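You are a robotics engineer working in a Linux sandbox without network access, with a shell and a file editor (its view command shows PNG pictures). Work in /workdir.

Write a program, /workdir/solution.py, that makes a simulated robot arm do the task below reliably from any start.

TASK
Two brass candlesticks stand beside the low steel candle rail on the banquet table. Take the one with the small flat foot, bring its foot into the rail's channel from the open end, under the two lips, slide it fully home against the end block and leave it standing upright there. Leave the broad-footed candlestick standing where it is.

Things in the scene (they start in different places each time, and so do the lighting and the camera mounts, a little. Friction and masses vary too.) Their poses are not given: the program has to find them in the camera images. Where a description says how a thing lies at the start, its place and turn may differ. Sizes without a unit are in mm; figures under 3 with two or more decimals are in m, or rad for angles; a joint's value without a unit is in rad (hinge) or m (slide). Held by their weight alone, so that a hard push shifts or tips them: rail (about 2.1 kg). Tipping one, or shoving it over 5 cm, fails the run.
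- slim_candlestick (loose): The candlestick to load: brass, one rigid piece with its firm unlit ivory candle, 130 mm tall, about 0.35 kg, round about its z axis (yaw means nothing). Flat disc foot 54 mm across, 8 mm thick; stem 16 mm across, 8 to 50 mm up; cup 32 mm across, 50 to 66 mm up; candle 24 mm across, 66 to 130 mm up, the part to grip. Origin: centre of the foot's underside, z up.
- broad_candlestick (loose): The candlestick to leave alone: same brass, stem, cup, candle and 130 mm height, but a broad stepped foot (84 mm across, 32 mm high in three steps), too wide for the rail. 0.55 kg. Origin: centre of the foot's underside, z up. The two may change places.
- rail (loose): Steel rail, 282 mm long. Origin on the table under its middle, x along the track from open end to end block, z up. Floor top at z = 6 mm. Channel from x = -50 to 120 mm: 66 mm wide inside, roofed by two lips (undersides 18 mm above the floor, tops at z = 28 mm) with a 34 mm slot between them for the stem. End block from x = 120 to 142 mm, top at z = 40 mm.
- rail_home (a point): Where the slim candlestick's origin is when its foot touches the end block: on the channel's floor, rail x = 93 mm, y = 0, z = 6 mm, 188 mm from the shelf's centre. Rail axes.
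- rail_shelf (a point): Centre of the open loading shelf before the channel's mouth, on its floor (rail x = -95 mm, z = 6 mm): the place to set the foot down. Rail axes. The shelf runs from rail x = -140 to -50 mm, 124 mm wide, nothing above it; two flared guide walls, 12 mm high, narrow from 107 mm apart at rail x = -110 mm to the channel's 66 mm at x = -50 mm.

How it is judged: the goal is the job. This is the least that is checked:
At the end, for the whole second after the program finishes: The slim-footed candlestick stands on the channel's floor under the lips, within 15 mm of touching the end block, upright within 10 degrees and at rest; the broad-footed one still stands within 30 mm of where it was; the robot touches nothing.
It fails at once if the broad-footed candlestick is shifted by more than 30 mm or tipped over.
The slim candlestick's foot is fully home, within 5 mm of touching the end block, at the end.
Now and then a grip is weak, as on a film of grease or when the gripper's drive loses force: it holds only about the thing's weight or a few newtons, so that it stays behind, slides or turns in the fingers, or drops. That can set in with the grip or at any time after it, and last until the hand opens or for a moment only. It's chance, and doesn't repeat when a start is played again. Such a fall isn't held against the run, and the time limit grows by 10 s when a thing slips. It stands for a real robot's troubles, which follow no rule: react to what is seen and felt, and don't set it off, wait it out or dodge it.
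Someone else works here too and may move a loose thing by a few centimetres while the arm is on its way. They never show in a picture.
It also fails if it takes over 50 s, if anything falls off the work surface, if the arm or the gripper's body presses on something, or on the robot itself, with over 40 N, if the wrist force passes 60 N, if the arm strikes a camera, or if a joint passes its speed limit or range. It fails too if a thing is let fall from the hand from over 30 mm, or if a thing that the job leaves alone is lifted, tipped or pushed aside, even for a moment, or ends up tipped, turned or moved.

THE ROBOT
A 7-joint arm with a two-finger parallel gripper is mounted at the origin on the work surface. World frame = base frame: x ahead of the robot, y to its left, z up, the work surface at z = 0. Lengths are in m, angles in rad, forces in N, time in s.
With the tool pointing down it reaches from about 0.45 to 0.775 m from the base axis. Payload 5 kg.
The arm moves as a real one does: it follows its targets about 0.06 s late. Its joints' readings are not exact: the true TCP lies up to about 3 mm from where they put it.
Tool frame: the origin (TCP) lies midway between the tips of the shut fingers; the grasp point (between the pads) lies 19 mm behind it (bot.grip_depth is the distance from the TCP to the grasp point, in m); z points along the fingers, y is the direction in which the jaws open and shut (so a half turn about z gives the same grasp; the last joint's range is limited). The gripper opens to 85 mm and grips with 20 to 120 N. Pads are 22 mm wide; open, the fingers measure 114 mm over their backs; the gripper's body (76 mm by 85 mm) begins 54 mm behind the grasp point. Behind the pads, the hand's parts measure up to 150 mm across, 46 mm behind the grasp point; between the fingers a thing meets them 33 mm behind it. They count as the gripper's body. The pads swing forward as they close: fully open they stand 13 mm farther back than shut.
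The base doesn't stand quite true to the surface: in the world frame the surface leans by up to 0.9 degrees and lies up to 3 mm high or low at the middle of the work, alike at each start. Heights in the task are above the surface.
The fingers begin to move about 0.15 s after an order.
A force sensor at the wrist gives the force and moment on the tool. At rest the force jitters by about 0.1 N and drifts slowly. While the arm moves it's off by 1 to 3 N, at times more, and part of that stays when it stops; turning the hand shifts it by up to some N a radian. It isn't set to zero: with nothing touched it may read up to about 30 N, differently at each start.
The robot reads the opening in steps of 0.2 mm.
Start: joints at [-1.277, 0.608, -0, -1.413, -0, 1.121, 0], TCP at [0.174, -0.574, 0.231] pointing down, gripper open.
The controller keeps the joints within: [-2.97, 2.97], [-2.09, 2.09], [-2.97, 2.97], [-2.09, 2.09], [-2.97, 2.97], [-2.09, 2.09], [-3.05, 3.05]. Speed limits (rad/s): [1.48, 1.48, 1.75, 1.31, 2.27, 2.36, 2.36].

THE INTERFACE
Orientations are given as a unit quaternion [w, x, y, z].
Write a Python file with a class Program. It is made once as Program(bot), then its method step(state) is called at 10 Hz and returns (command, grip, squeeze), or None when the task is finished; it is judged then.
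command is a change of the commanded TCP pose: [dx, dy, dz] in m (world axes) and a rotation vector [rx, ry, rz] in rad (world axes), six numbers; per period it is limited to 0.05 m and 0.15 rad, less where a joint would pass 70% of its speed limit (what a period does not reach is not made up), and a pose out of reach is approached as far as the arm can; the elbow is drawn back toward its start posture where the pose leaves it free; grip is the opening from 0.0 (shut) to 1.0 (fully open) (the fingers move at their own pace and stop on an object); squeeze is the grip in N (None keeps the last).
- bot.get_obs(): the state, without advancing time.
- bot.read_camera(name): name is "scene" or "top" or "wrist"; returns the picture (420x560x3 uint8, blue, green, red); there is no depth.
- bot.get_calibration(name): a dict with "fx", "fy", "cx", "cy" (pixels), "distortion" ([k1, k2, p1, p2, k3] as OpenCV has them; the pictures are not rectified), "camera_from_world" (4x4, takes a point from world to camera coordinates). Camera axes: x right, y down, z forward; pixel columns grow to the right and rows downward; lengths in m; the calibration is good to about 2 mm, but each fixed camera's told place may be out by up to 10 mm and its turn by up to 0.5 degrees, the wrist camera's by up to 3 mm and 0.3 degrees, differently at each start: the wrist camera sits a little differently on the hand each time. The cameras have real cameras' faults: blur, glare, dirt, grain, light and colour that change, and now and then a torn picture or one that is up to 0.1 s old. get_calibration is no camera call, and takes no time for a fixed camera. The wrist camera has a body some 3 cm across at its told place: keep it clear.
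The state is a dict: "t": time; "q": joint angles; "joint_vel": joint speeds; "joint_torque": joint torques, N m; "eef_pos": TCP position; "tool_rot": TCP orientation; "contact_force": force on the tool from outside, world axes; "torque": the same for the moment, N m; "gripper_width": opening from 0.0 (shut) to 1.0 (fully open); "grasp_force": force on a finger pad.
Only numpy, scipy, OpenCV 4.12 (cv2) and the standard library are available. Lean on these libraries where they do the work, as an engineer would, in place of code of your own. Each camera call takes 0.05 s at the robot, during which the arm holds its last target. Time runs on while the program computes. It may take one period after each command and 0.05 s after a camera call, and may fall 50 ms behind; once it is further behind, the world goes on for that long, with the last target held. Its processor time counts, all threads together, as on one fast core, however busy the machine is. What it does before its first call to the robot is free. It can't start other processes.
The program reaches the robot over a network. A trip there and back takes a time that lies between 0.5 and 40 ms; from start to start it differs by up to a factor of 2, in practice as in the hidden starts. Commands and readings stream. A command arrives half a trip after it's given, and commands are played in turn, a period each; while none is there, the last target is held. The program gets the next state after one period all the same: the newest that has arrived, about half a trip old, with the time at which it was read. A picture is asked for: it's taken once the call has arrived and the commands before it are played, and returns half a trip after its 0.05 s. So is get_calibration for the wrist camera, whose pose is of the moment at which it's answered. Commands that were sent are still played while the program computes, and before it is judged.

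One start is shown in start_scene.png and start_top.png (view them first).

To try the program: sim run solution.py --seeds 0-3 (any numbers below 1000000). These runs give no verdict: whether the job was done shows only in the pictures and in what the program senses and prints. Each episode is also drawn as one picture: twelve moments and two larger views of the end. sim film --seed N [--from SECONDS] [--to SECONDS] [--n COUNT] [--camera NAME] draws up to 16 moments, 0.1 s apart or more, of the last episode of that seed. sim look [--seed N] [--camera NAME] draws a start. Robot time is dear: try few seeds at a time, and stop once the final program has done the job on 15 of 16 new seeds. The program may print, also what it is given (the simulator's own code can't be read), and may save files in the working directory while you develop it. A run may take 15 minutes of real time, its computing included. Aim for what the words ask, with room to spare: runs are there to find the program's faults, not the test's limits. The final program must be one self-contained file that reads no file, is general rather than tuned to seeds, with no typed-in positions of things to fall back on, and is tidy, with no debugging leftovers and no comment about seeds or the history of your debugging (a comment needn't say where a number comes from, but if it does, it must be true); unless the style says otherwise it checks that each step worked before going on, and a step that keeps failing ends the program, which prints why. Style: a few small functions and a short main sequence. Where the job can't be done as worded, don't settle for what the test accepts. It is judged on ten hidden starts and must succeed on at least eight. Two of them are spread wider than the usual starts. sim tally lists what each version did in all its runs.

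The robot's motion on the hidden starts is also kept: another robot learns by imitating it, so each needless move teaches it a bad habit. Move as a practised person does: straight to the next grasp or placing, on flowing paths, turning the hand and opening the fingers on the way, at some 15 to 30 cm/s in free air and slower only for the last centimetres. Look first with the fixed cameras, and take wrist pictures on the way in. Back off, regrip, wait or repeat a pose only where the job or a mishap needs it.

View /workdir/start_scene.png

View /workdir/start_top.png

```bash
cd /workdir; ls -la; sim --help; sim run --help; sim look --help; sim film --help; nproc; python3 -V
```

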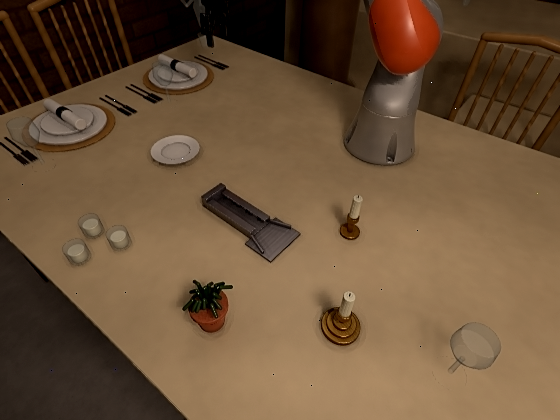

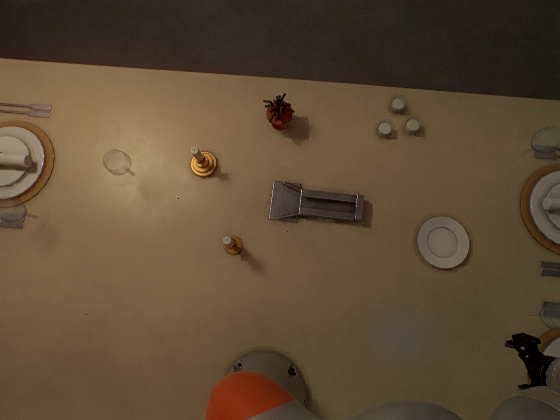

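```text
total 556
drwxr-xr-x  3 agent agent   4096 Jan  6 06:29 .
drwxr-xr-x 23 root  root    4096 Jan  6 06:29 ..
drwxr-xr-x  2 agent agent   4096 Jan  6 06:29 pics
-rw-r--r--  1 agent agent 257621 Jan  1  1970 start_scene.png
-rw-r--r--  1 agent agent 295724 Jan  1  1970 start_top.png
usage: sim [-h] {run,look,film,tally} ...

positional arguments:
  {run,look,film,tally}

options:
  -h, --help            show this help message and exit
usage: sim run [-h] [--seeds SEEDS] [--film] program

positional arguments:
  program

options:
  -h, --help     show this help message and exit
  --seeds SEEDS
  --film
usage: sim look [-h] [--seed SEED] [--camera CAMERA]

options:
  -h, --help       show this help message and exit
  --seed SEED
  --camera CAMERA
usage: sim film [-h] [--seed SEED] [--from START] [--to STOP] [--n N]
                [--camera CAMERA]

options:
  -h, --help       show this help message and exit
  --seed SEED
  --from START
  --to STOP
  --n N
  --camera CAMERA
4
Python 3.13.15
```

```bash
cd /workdir; mkdir -p d; cat > probe.py <<'E'
import numpy as np, cv2, pickle, time, os
class Program:
    def __init__(s,bot):
        s.bot=bot
        d={}
        for n in ("scene","top","wrist"):
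            d[n]=[bot.read_camera(n) for _ in range(2)]; d[n+"_c"]=bot.get_calibration(n)
        d['obs']=bot.get_obs()
        k=len(os.listdir('/workdir/d'))
        pickle.dump(d,open(f'/workdir/d/p{k}_{os.getpid()}_{int(time.time()*1000)%100000}.pkl','wb'))
        np.set_printoptions(precision=4,suppress=True)
        for n in ("scene","top","wrist"): print(n,d[n+"_c"])
        print(d['obs'],bot.grip_depth,dir(bot))
    def step(s,st): return None
E
sim run probe.py --seeds 0; ls d pics; sim look --seed 1; sim look --seed 1 --camera top; ls pics
```

```text
seed 0: ran (1.72 s)
  peaks (forces smoothed over 0.04 s; joint_speed as a share of its limit): {'wrist_N': 0.02, 'joint_speed': 0.0}
  printed:
    scene {'fx': 361.72499999999997, 'fy': 361.72499999999997, 'cx': 275.3875, 'cy': 216.5, 'distortion': array([0.05, 0.  , 0.  , 0.  , 0.  ]), 'camera_from_world': array([[-0.5878,  0.8088,  0.0165,  0.3466],
           [ 0.5908,  0.4431, -0.6742, -0.2635],
           [-0.5526, -0.3866, -0.7384,  1.2819],
           [ 0.    ,  0.    ,  0.    ,  1.    ]])}
    top {'fx': 377.475, 'fy': 377.06666666666666, 'cx': 287.94083333333333, 'cy': 210.02499999999998, 'distortion': array([-0.0546,  0.0641,  0.0003, -0.    , -0.0207]), 'camera_from_world': array([[ 0.0189, -0.9998, -0.0081, -0.0574],
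           [-0.9743, -0.0166, -0.2245,  0.5265],
           [ 0.2243,  0.0121, -0.9744,  1.0754],
           [ 0.    ,  0.    ,  0.    ,  1.    ]])}
    wrist {'fx': 402.78875, 'fy': 402.70125, 'cx': 281.285, 'cy': 206.9975, 'distortion': array([ 0.007 , -0.0472, -0.0008,  0.0008,  0.0321]), 'camera_from_world': array([[-0.957 , -0.29  ,  0.0003, -0.0034],
           [-0.2765,  0.9129,  0.3001,  0.5318],
           [-0.0873,  0.2871, -0.9539,  0.5593],
           [ 0.    ,  0.    ,  0.    ,  1.    ]])}
    {'t': 0.4167, 'q': array([-1.277 ,  0.6078, -0.    , -1.4132,  0.    ,  1.1206,  0.    ]), 'joint_vel': array([-0.0007,  0.    ,  0.0009,  0.0001, -0.0017,  0.0005, -0.001 ]), 'joint_torque': array([ -0.4855, -57.7589,  -0.6903,  24.1013,  -0.6924,  -0.0206,
             0.0213]), 'eef_pos': array([ 0.1737, -0.5743,  0.2313]), 'tool_rot': array([-0.   ,  0.803, -0.596, -0.   ]), 'contact_force': array([  4.5559,   8.8434, -14.8721]), 'torque': array([ 0.3033, -0.0162,  0.0796]), 'grasp_force': 0.0, 'gripper_width': 1.0000585480093676} 0.0187 ['PlanningError', '__class__', '__delattr__', '__dict__', '__dir__', '__doc__', '__eq__', '__format__', '__ge__', '__getattribute__', '__getstate__', '__gt__', '__hash__', '__init__', '__init_subclass__', '__le__', '__lt__', '__module__', '__ne__', '__new__', '__reduce__', '__reduce_ex__', '__repr__', '__setattr__', '__sizeof__', '__str__', '__subclasshook__', '__weakref__', 'get_calibration', 'get_obs', 'grip_depth', 'read_camera']
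1 run
d:
p0_861_71508.pkl

pics:
picture: /workdir/pics/look_1.png
picture: /workdir/pics/look_2.png
look_1.png
look_2.png
```

```bash
cd /workdir; sed -i '/print/d' probe.py; for s in 1 2 3 4 5 6 7 8 9 10 11; do sim run probe.py --seeds $s >/dev/null; done; ls d; cat > mont.py <<'E'
import pickle,glob,cv2,numpy as np
fs=sorted(glob.glob('d/p*.pkl'),key=lambda f:int(f.split('/p')[1].split('_')[0]))
D=[pickle.load(open(f,'rb')) for f in fs]
for n in ('top','scene','wrist'):
    im=[d[n][0] for d in D]
    cv2.imwrite(f'm_{n}.png',np.vstack([np.hstack(im[i:i+3]) for i in range(0,12,3)]))
for d in D:
    print([np.round(np.linalg.inv(d[n+'_c']['camera_from_world'])[:3,3],3) for n in ('top','scene','wrist')],d['top_c']['fx'],d['wrist_c']['fx'])
E
python3 mont.py
```

View /workdir/m_top.png

View /workdir/m_scene.png

View /workdir/m_wrist.png

```text
p0_861_71508.pkl
p10_4593_41314.pkl
p11_4903_46427.pkl
p1_1352_93993.pkl
p2_1662_99589.pkl
p3_2072_4800.pkl
p4_2484_10107.pkl
p5_2843_15773.pkl
p6_3253_21390.pkl
p7_3612_26698.pkl
p8_3922_31871.pkl
p9_4283_36476.pkl
[array([ 0.273, -0.062,  1.166]), array([1.068, 0.332, 0.763]), array([ 0.193, -0.647,  0.374])] 377.475 402.78875
[array([ 0.267, -0.039,  1.145]), array([1.054, 0.354, 0.76 ]), array([ 0.193, -0.647,  0.374])] 377.475 402.78875
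[array([ 0.269, -0.07 ,  1.15 ]), array([1.039, 0.362, 0.754]), array([ 0.193, -0.647,  0.374])] 377.475 402.78875
[array([ 0.297, -0.074,  1.182]), array([1.057, 0.362, 0.755]), array([ 0.193, -0.647,  0.374])] 377.475 402.78875
[array([ 0.285, -0.069,  1.166]), array([1.08 , 0.352, 0.753]), array([ 0.193, -0.647,  0.374])] 377.475 402.78875
[array([ 0.273, -0.062,  1.175]), array([1.082, 0.356, 0.758]), array([ 0.193, -0.647,  0.374])] 377.475 402.78875
[array([ 0.263, -0.056,  1.145]), array([1.071, 0.363, 0.768]), array([ 0.193, -0.647,  0.374])] 377.475 402.78875
[array([ 0.251, -0.062,  1.154]), array([1.042, 0.342, 0.736]), array([ 0.193, -0.647,  0.374])] 377.475 402.78875
[array([ 0.269, -0.049,  1.182]), array([1.07 , 0.374, 0.755]), array([ 0.193, -0.647,  0.374])] 377.475 402.78875
[array([ 0.287, -0.064,  1.163]), array([1.037, 0.354, 0.765]), array([ 0.193, -0.647,  0.374])] 377.475 402.78875
[array([ 0.266, -0.071,  1.166]), array([1.079, 0.349, 0.74 ]), array([ 0.193, -0.647,  0.374])] 377.475 402.78875
[array([ 0.278, -0.06 ,  1.18 ]), array([1.049, 0.348, 0.768]), array([ 0.193, -0.647,  0.374])] 377.475 402.78875
```

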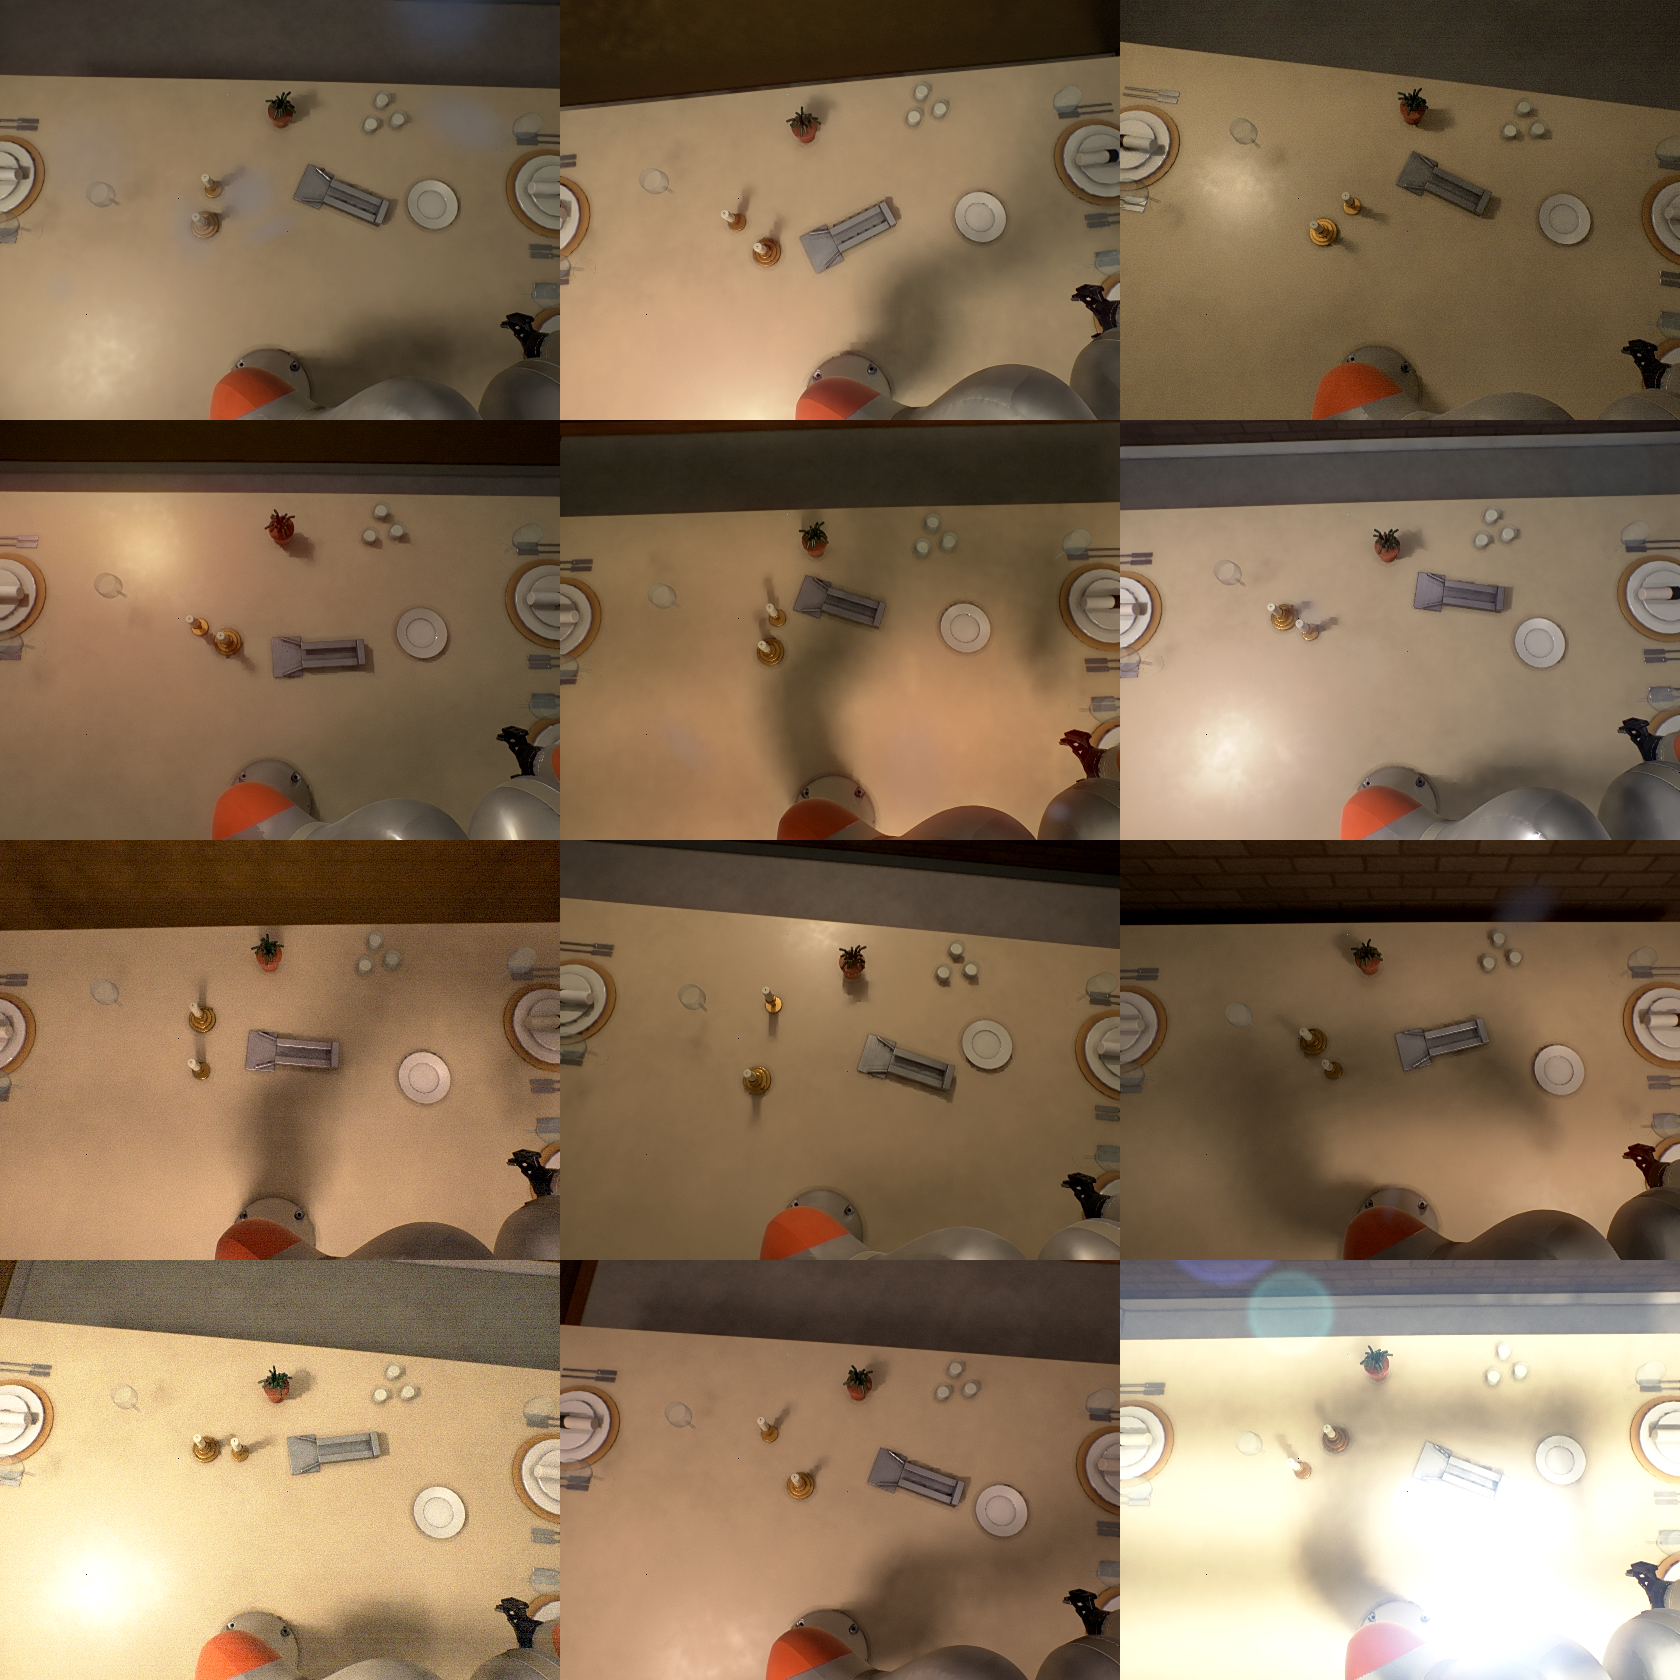

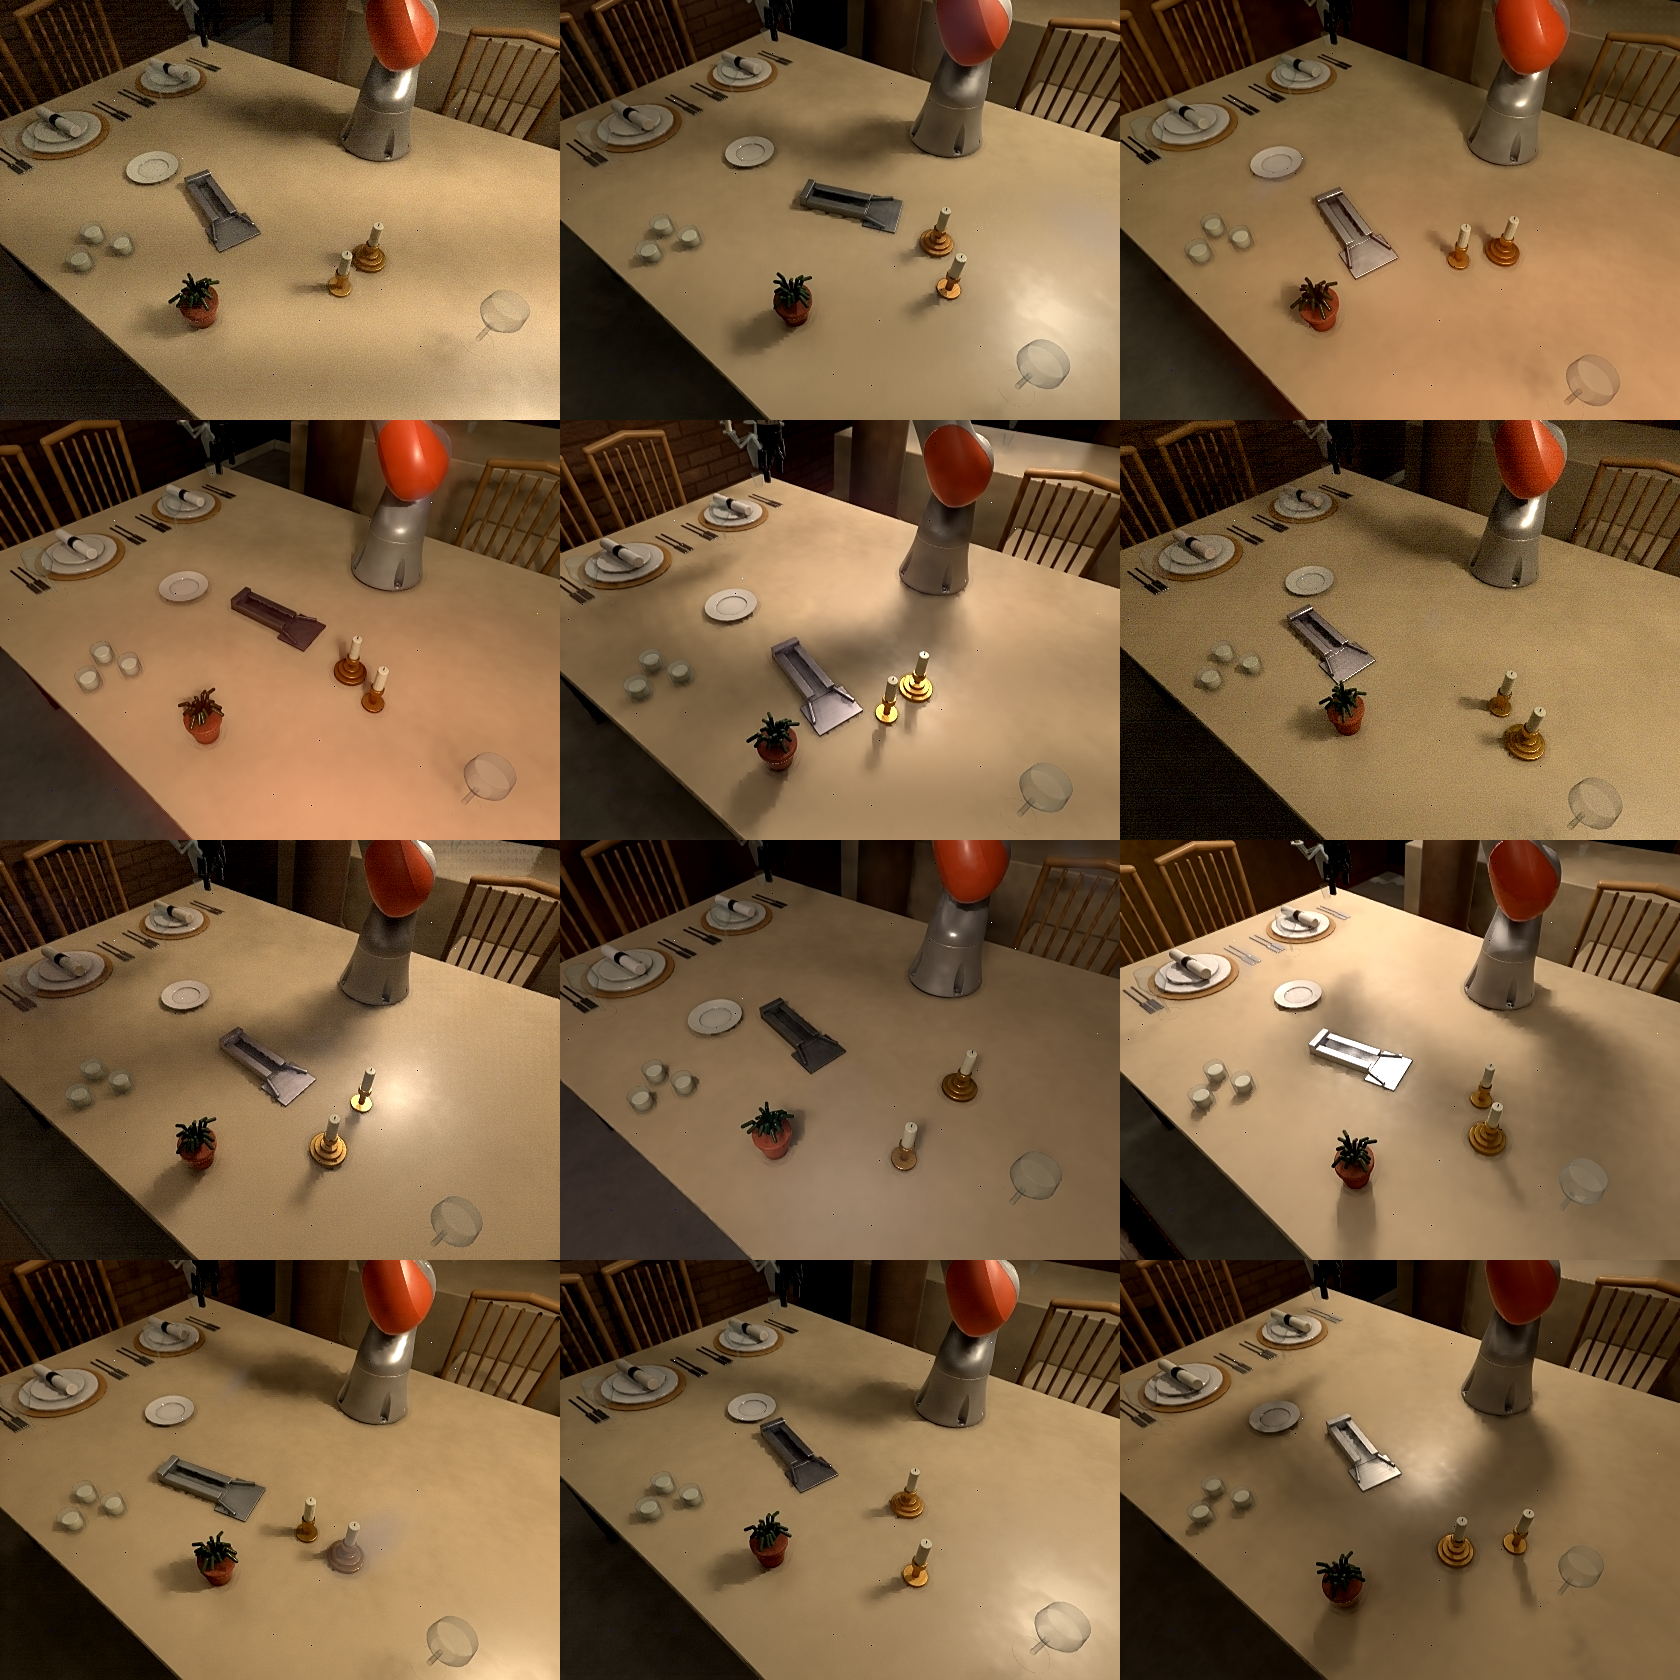

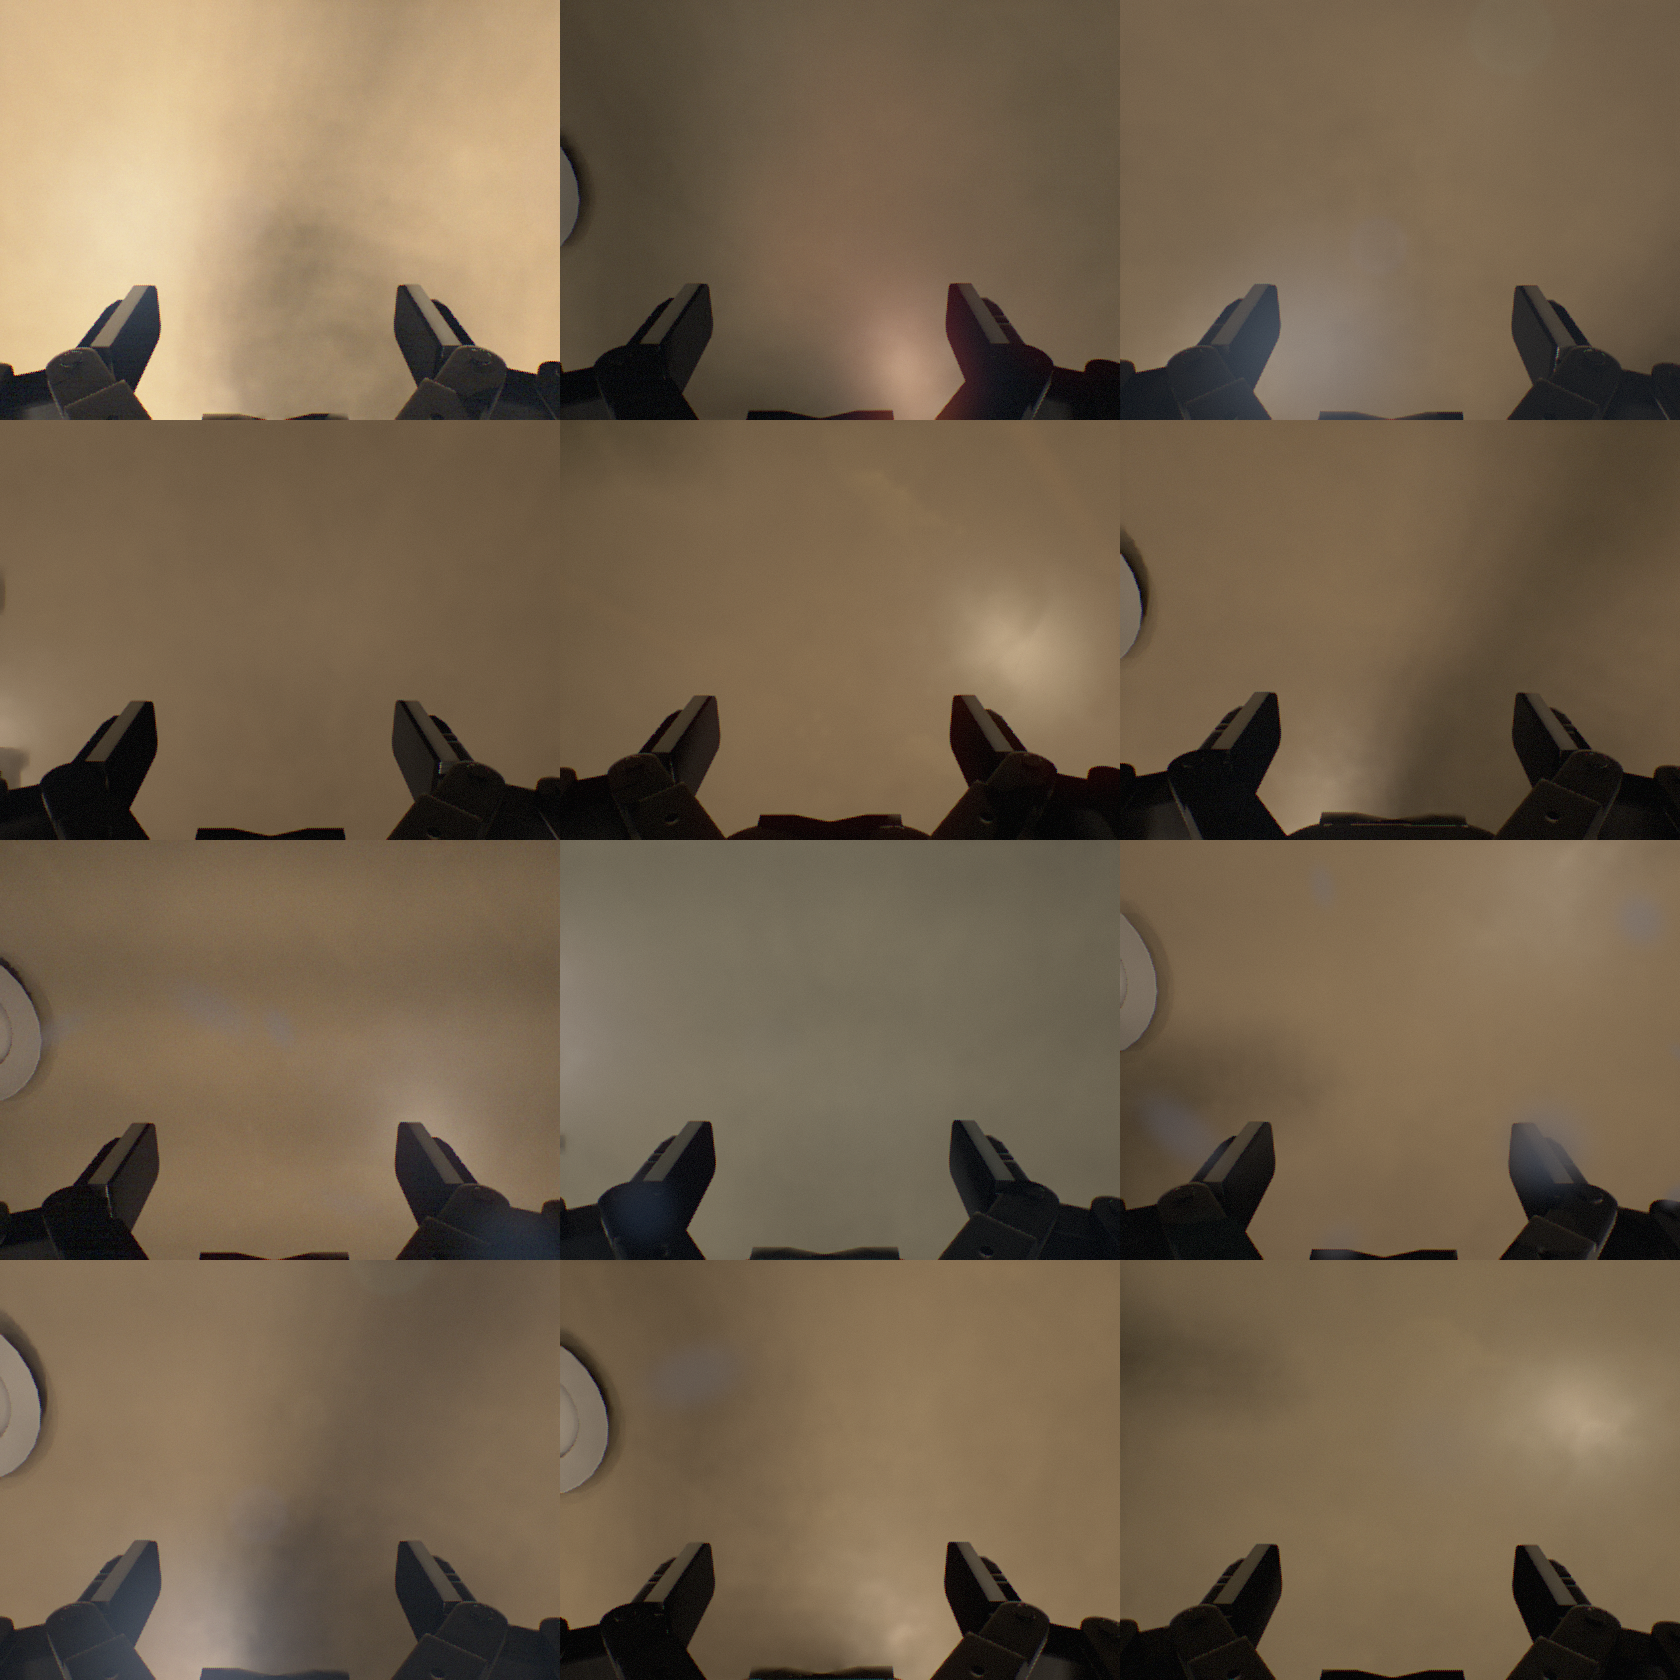

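```bash
cd /workdir; mkdir -p w; cat > probe2.py <<'E'
import numpy as np, cv2, pickle
from scipy.spatial.transform import Rotation as R
class Program:
    def __init__(s,bot):
        s.bot=bot; s.g=s.run(); s.st=bot.get_obs()
    def step(s,st):
        s.st=st
        return next(s.g,None)
    def run(s):
        p=s.st['eef_pos'].copy(); yaw=-1.277; out=[]; log=[]
        for goal,gy in (((0.50,-0.1,0.25),0),((0.50,-0.1,0.15),0),((0.56,0.17,0.22),0)):
            d=np.array(goal)-p; n=int(np.linalg.norm(d)/0.025)+3
            u=np.linspace(0,1,n+1); u=np.diff(u*u*(3-2*u))
            for k,du in enumerate(u):
                yield np.r_[d*du,0,0,(gy-yaw)*du],0.7,None
                log.append((s.st['t'],s.st['eef_pos'],p+d*u[:k+1].sum(),s.st['contact_force'],s.st['joint_vel']))
            p=np.array(goal); yaw=gy
            for _ in range(3): 
                yield np.zeros(6),0.7,None
                log.append((s.st['t'],s.st['eef_pos'],p,s.st['contact_force'],s.st['joint_vel']))
            t0=s.bot.get_obs()['t'];im=s.bot.read_camera('wrist');t1=s.bot.get_obs()['t'];c=s.bot.get_calibration('wrist');t2=s.bot.get_obs()['t']
            print(t0,t1,t2)
            out.append((im,c,s.st))
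        pickle.dump(out,open('/workdir/w/a.pkl','wb'))
        np.set_printoptions(precision=4,suppress=True,linewidth=200)
        for l in log: print('%.3f'%l[0],l[1],l[2]-l[1],l[3].round(1))
E
sim run probe2.py --seeds 3; python3 -c "
import pickle,cv2,numpy as np
o=pickle.load(open('w/a.pkl','rb'))
cv2.imwrite('v.png',np.vstack([cv2.resize(np.clip(x[0]*1.5,0,255).astype('u1'),None,fx=2,fy=2,interpolation=cv2.INTER_CUBIC)[:640] for x in o]))"
```

View /workdir/v.png

```text
seed 3: ran (7.13 s)
  peaks (forces smoothed over 0.04 s; joint_speed as a share of its limit): {'wrist_N': 2.26, 'joint_speed': 0.37}; upsets: ['slim_candlestick was moved 25 mm at 4.7 s']
  printed:
    2.8917 2.9583 2.9667
    3.9667 4.0333 4.05
    5.75 5.8083 5.825
    0.092 [ 0.1743 -0.5735  0.2313] [0.0009 0.0013 0.0001] [ 3.9 -0.7  0.6]
    0.192 [ 0.1766 -0.57    0.2314] [0.0027 0.0038 0.0002] [ 3.8 -0.8  1. ]
    0.292 [ 0.1816 -0.5628  0.2317] [0.0042 0.006  0.0003] [ 3.5 -0.7 -0.4]
    0.392 [ 0.189  -0.5521  0.2322] [0.0055 0.008  0.0003] [ 4.  -0.3 -0.6]
    0.492 [ 0.1986 -0.5383  0.2327] [0.0067 0.0099 0.0004] [ 3.7 -2.1  0.8]
    0.592 [ 0.21   -0.5217  0.2334] [0.0078 0.0115 0.0005] [3.4 0.4 0.1]
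    0.692 [ 0.2232 -0.5026  0.2342] [0.0087 0.0129 0.0005] [ 4.2 -0.5  0.5]
    0.792 [ 0.2379 -0.4814  0.235 ] [0.0095 0.0141 0.0005] [ 3.2 -0.1 -1.3]
    0.892 [ 0.2538 -0.4583  0.2359] [0.0102 0.0152 0.0006] [ 4.   1.5 -0.4]
    0.992 [ 0.2707 -0.4337  0.2369] [0.0107 0.016  0.0006] [ 4.5  0.  -0.2]
    1.092 [ 0.2884 -0.408   0.2379] [0.0111 0.0166 0.0006] [ 5.1 -0.8 -1. ]
    1.192 [ 0.3067 -0.3814  0.239 ] [0.0114 0.017  0.0006] [ 4.2 -1.3 -0.5]
    1.292 [ 0.3254 -0.3543  0.24  ] [0.0115 0.0172 0.0006] [ 4.2 -0.4 -0. ]
    1.392 [ 0.3442 -0.327   0.2411] [0.0115 0.0172 0.0006] [ 3.4 -0.4  1.4]
    1.492 [ 0.3628 -0.2998  0.2422] [0.0114 0.017  0.0006] [ 4.5 -0.  -1.1]
    1.592 [ 0.3813 -0.2731  0.2432] [0.0111 0.0166 0.0006] [ 3.4 -1.9  1.6]
    1.692 [ 0.3991 -0.2471  0.2442] [0.0107 0.016  0.0006] [5.8 0.7 1.5]
    1.792 [ 0.4162 -0.2222  0.2452] [0.0102 0.0151 0.0006] [ 5.  -1.4  0.6]
    1.892 [ 0.4323 -0.1987  0.2461] [0.0095 0.0141 0.0005] [ 4.8 -0.9 -1.7]
    1.992 [ 0.4472 -0.177   0.247 ] [0.0087 0.0129 0.0005] [4.2 0.7 0.2]
    2.092 [ 0.4607 -0.1573  0.2478] [0.0077 0.0114 0.0004] [ 3.7 -0.4  0.5]
    2.192 [ 0.4726 -0.14    0.2485] [0.0066 0.0098 0.0004] [ 3.9  0.6 -0.9]
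    2.292 [ 0.4826 -0.1254  0.249 ] [0.0054 0.0079 0.0003] [4.8 0.1 0.6]
    2.392 [ 0.4905 -0.1139  0.2495] [0.004  0.0059 0.0002] [3.1 0.1 1.6]
    2.492 [ 0.4961 -0.1056  0.2498] [0.0025 0.0036 0.0002] [ 3.6 -0.2 -0.4]
    2.592 [ 0.4992 -0.1011  0.2499] [0.0008 0.0011 0.0001] [ 4.3  0.4 -0.4]
    2.692 [ 0.5    -0.0999  0.25  ] [-0.     -0.0001  0.    ] [ 3.8  0.  -0.2]
    2.792 [ 0.5  -0.1   0.25] [-0. -0.  0.] [ 3.7 -0.5 -0.1]
    2.892 [ 0.5  -0.1   0.25] [0. 0. 0.] [ 3.6 -0.4 -0.1]
    3.067 [ 0.5001 -0.1     0.248 ] [-0.0001  0.     -0.0036] [ 3.4 -0.5  1.2]
    3.167 [ 0.5002 -0.1001  0.2392] [-0.0002  0.0001 -0.009 ] [4.  0.1 1. ]
    3.267 [ 0.5002 -0.1001  0.223 ] [-0.0002  0.0001 -0.0123] [ 4.1 -0.1  0.5]
    3.367 [ 0.5002 -0.1001  0.2027] [-0.0002  0.0001 -0.0134] [ 3.4 -0.7 -0.4]
    3.467 [ 0.5001 -0.1     0.182 ] [-0.0001  0.     -0.0122] [ 3.7  0.  -0.1]
    3.567 [ 0.4999 -0.1     0.1644] [ 0.0001 -0.     -0.0088] [2.9 0.4 0.1]
    3.667 [ 0.4998 -0.0999  0.1533] [ 0.0002 -0.0001 -0.0033] [ 3.5 -0.2 -0.7]
    3.767 [ 0.4998 -0.1     0.1498] [ 0.0002 -0.      0.0002] [ 4.1  0.3 -0.3]
    3.867 [ 0.5    -0.1     0.1499] [ 0.     -0.      0.0001] [3.7 0.4 0.4]
    3.967 [ 0.5  -0.1   0.15] [0. 0. 0.] [3.8 0.5 0.2]
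    4.150 [ 0.5003 -0.0986  0.1504] [0.0006 0.0026 0.0007] [ 4.1 -0.6 -0.4]
    4.250 [ 0.5017 -0.0922  0.152 ] [0.0016 0.0071 0.0018] [ 4.  -1.4 -0.2]
    4.350 [ 0.5047 -0.079   0.1555] [0.0024 0.0108 0.0028] [ 3.6 -1.9 -0.5]
    4.450 [ 0.5089 -0.0602  0.1603] [0.003  0.0138 0.0035] [ 3.1 -0.8  0.8]
    4.550 [ 0.5141 -0.0372  0.1663] [0.0034 0.0159 0.0041] [4.  0.5 0.4]
    4.650 [ 0.52   -0.0111  0.1731] [0.0037 0.0174 0.0045] [ 4.  -0.3  0.4]
    4.750 [0.5262 0.0169 0.1804] [0.0038 0.0181 0.0046] [ 4.6 -0.3 -0.2]
    4.850 [0.5326 0.0457 0.1878] [0.0038 0.018  0.0047] [ 3.7  0.8 -1.9]
    4.950 [0.5389 0.074  0.1951] [0.0036 0.0173 0.0045] [ 2.6  0.4 -0.3]
    5.050 [0.5448 0.1007 0.2021] [0.0033 0.0158 0.0041] [ 4.5 -0.6 -0.4]
    5.150 [0.5501 0.1247 0.2083] [0.0029 0.0134 0.0035] [4.3 0.1 0.4]
    5.250 [0.5544 0.1446 0.2134] [0.0023 0.0104 0.0027] [ 4.3 -0.8  0.6]
    5.350 [0.5576 0.1594 0.2172] [0.0015 0.0067 0.0018] [4.6 0.7 0.4]
    5.450 [0.5594 0.1678 0.2194] [0.0006 0.0022 0.0006] [4.5 0.6 0.7]
    5.550 [0.56   0.1702 0.22  ] [ 0.     -0.0002 -0.    ] [ 4.3  0.2 -0.1]
    5.650 [0.56 0.17 0.22] [-0. -0. -0.] [ 4.3 -0.1 -0.1]
    5.750 [0.56 0.17 0.22] [ 0. -0. -0.] [ 4.3 -0.1  0. ]
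seed 3 drawn, picture: /workdir/pics/film_13_3.png
1 run
```

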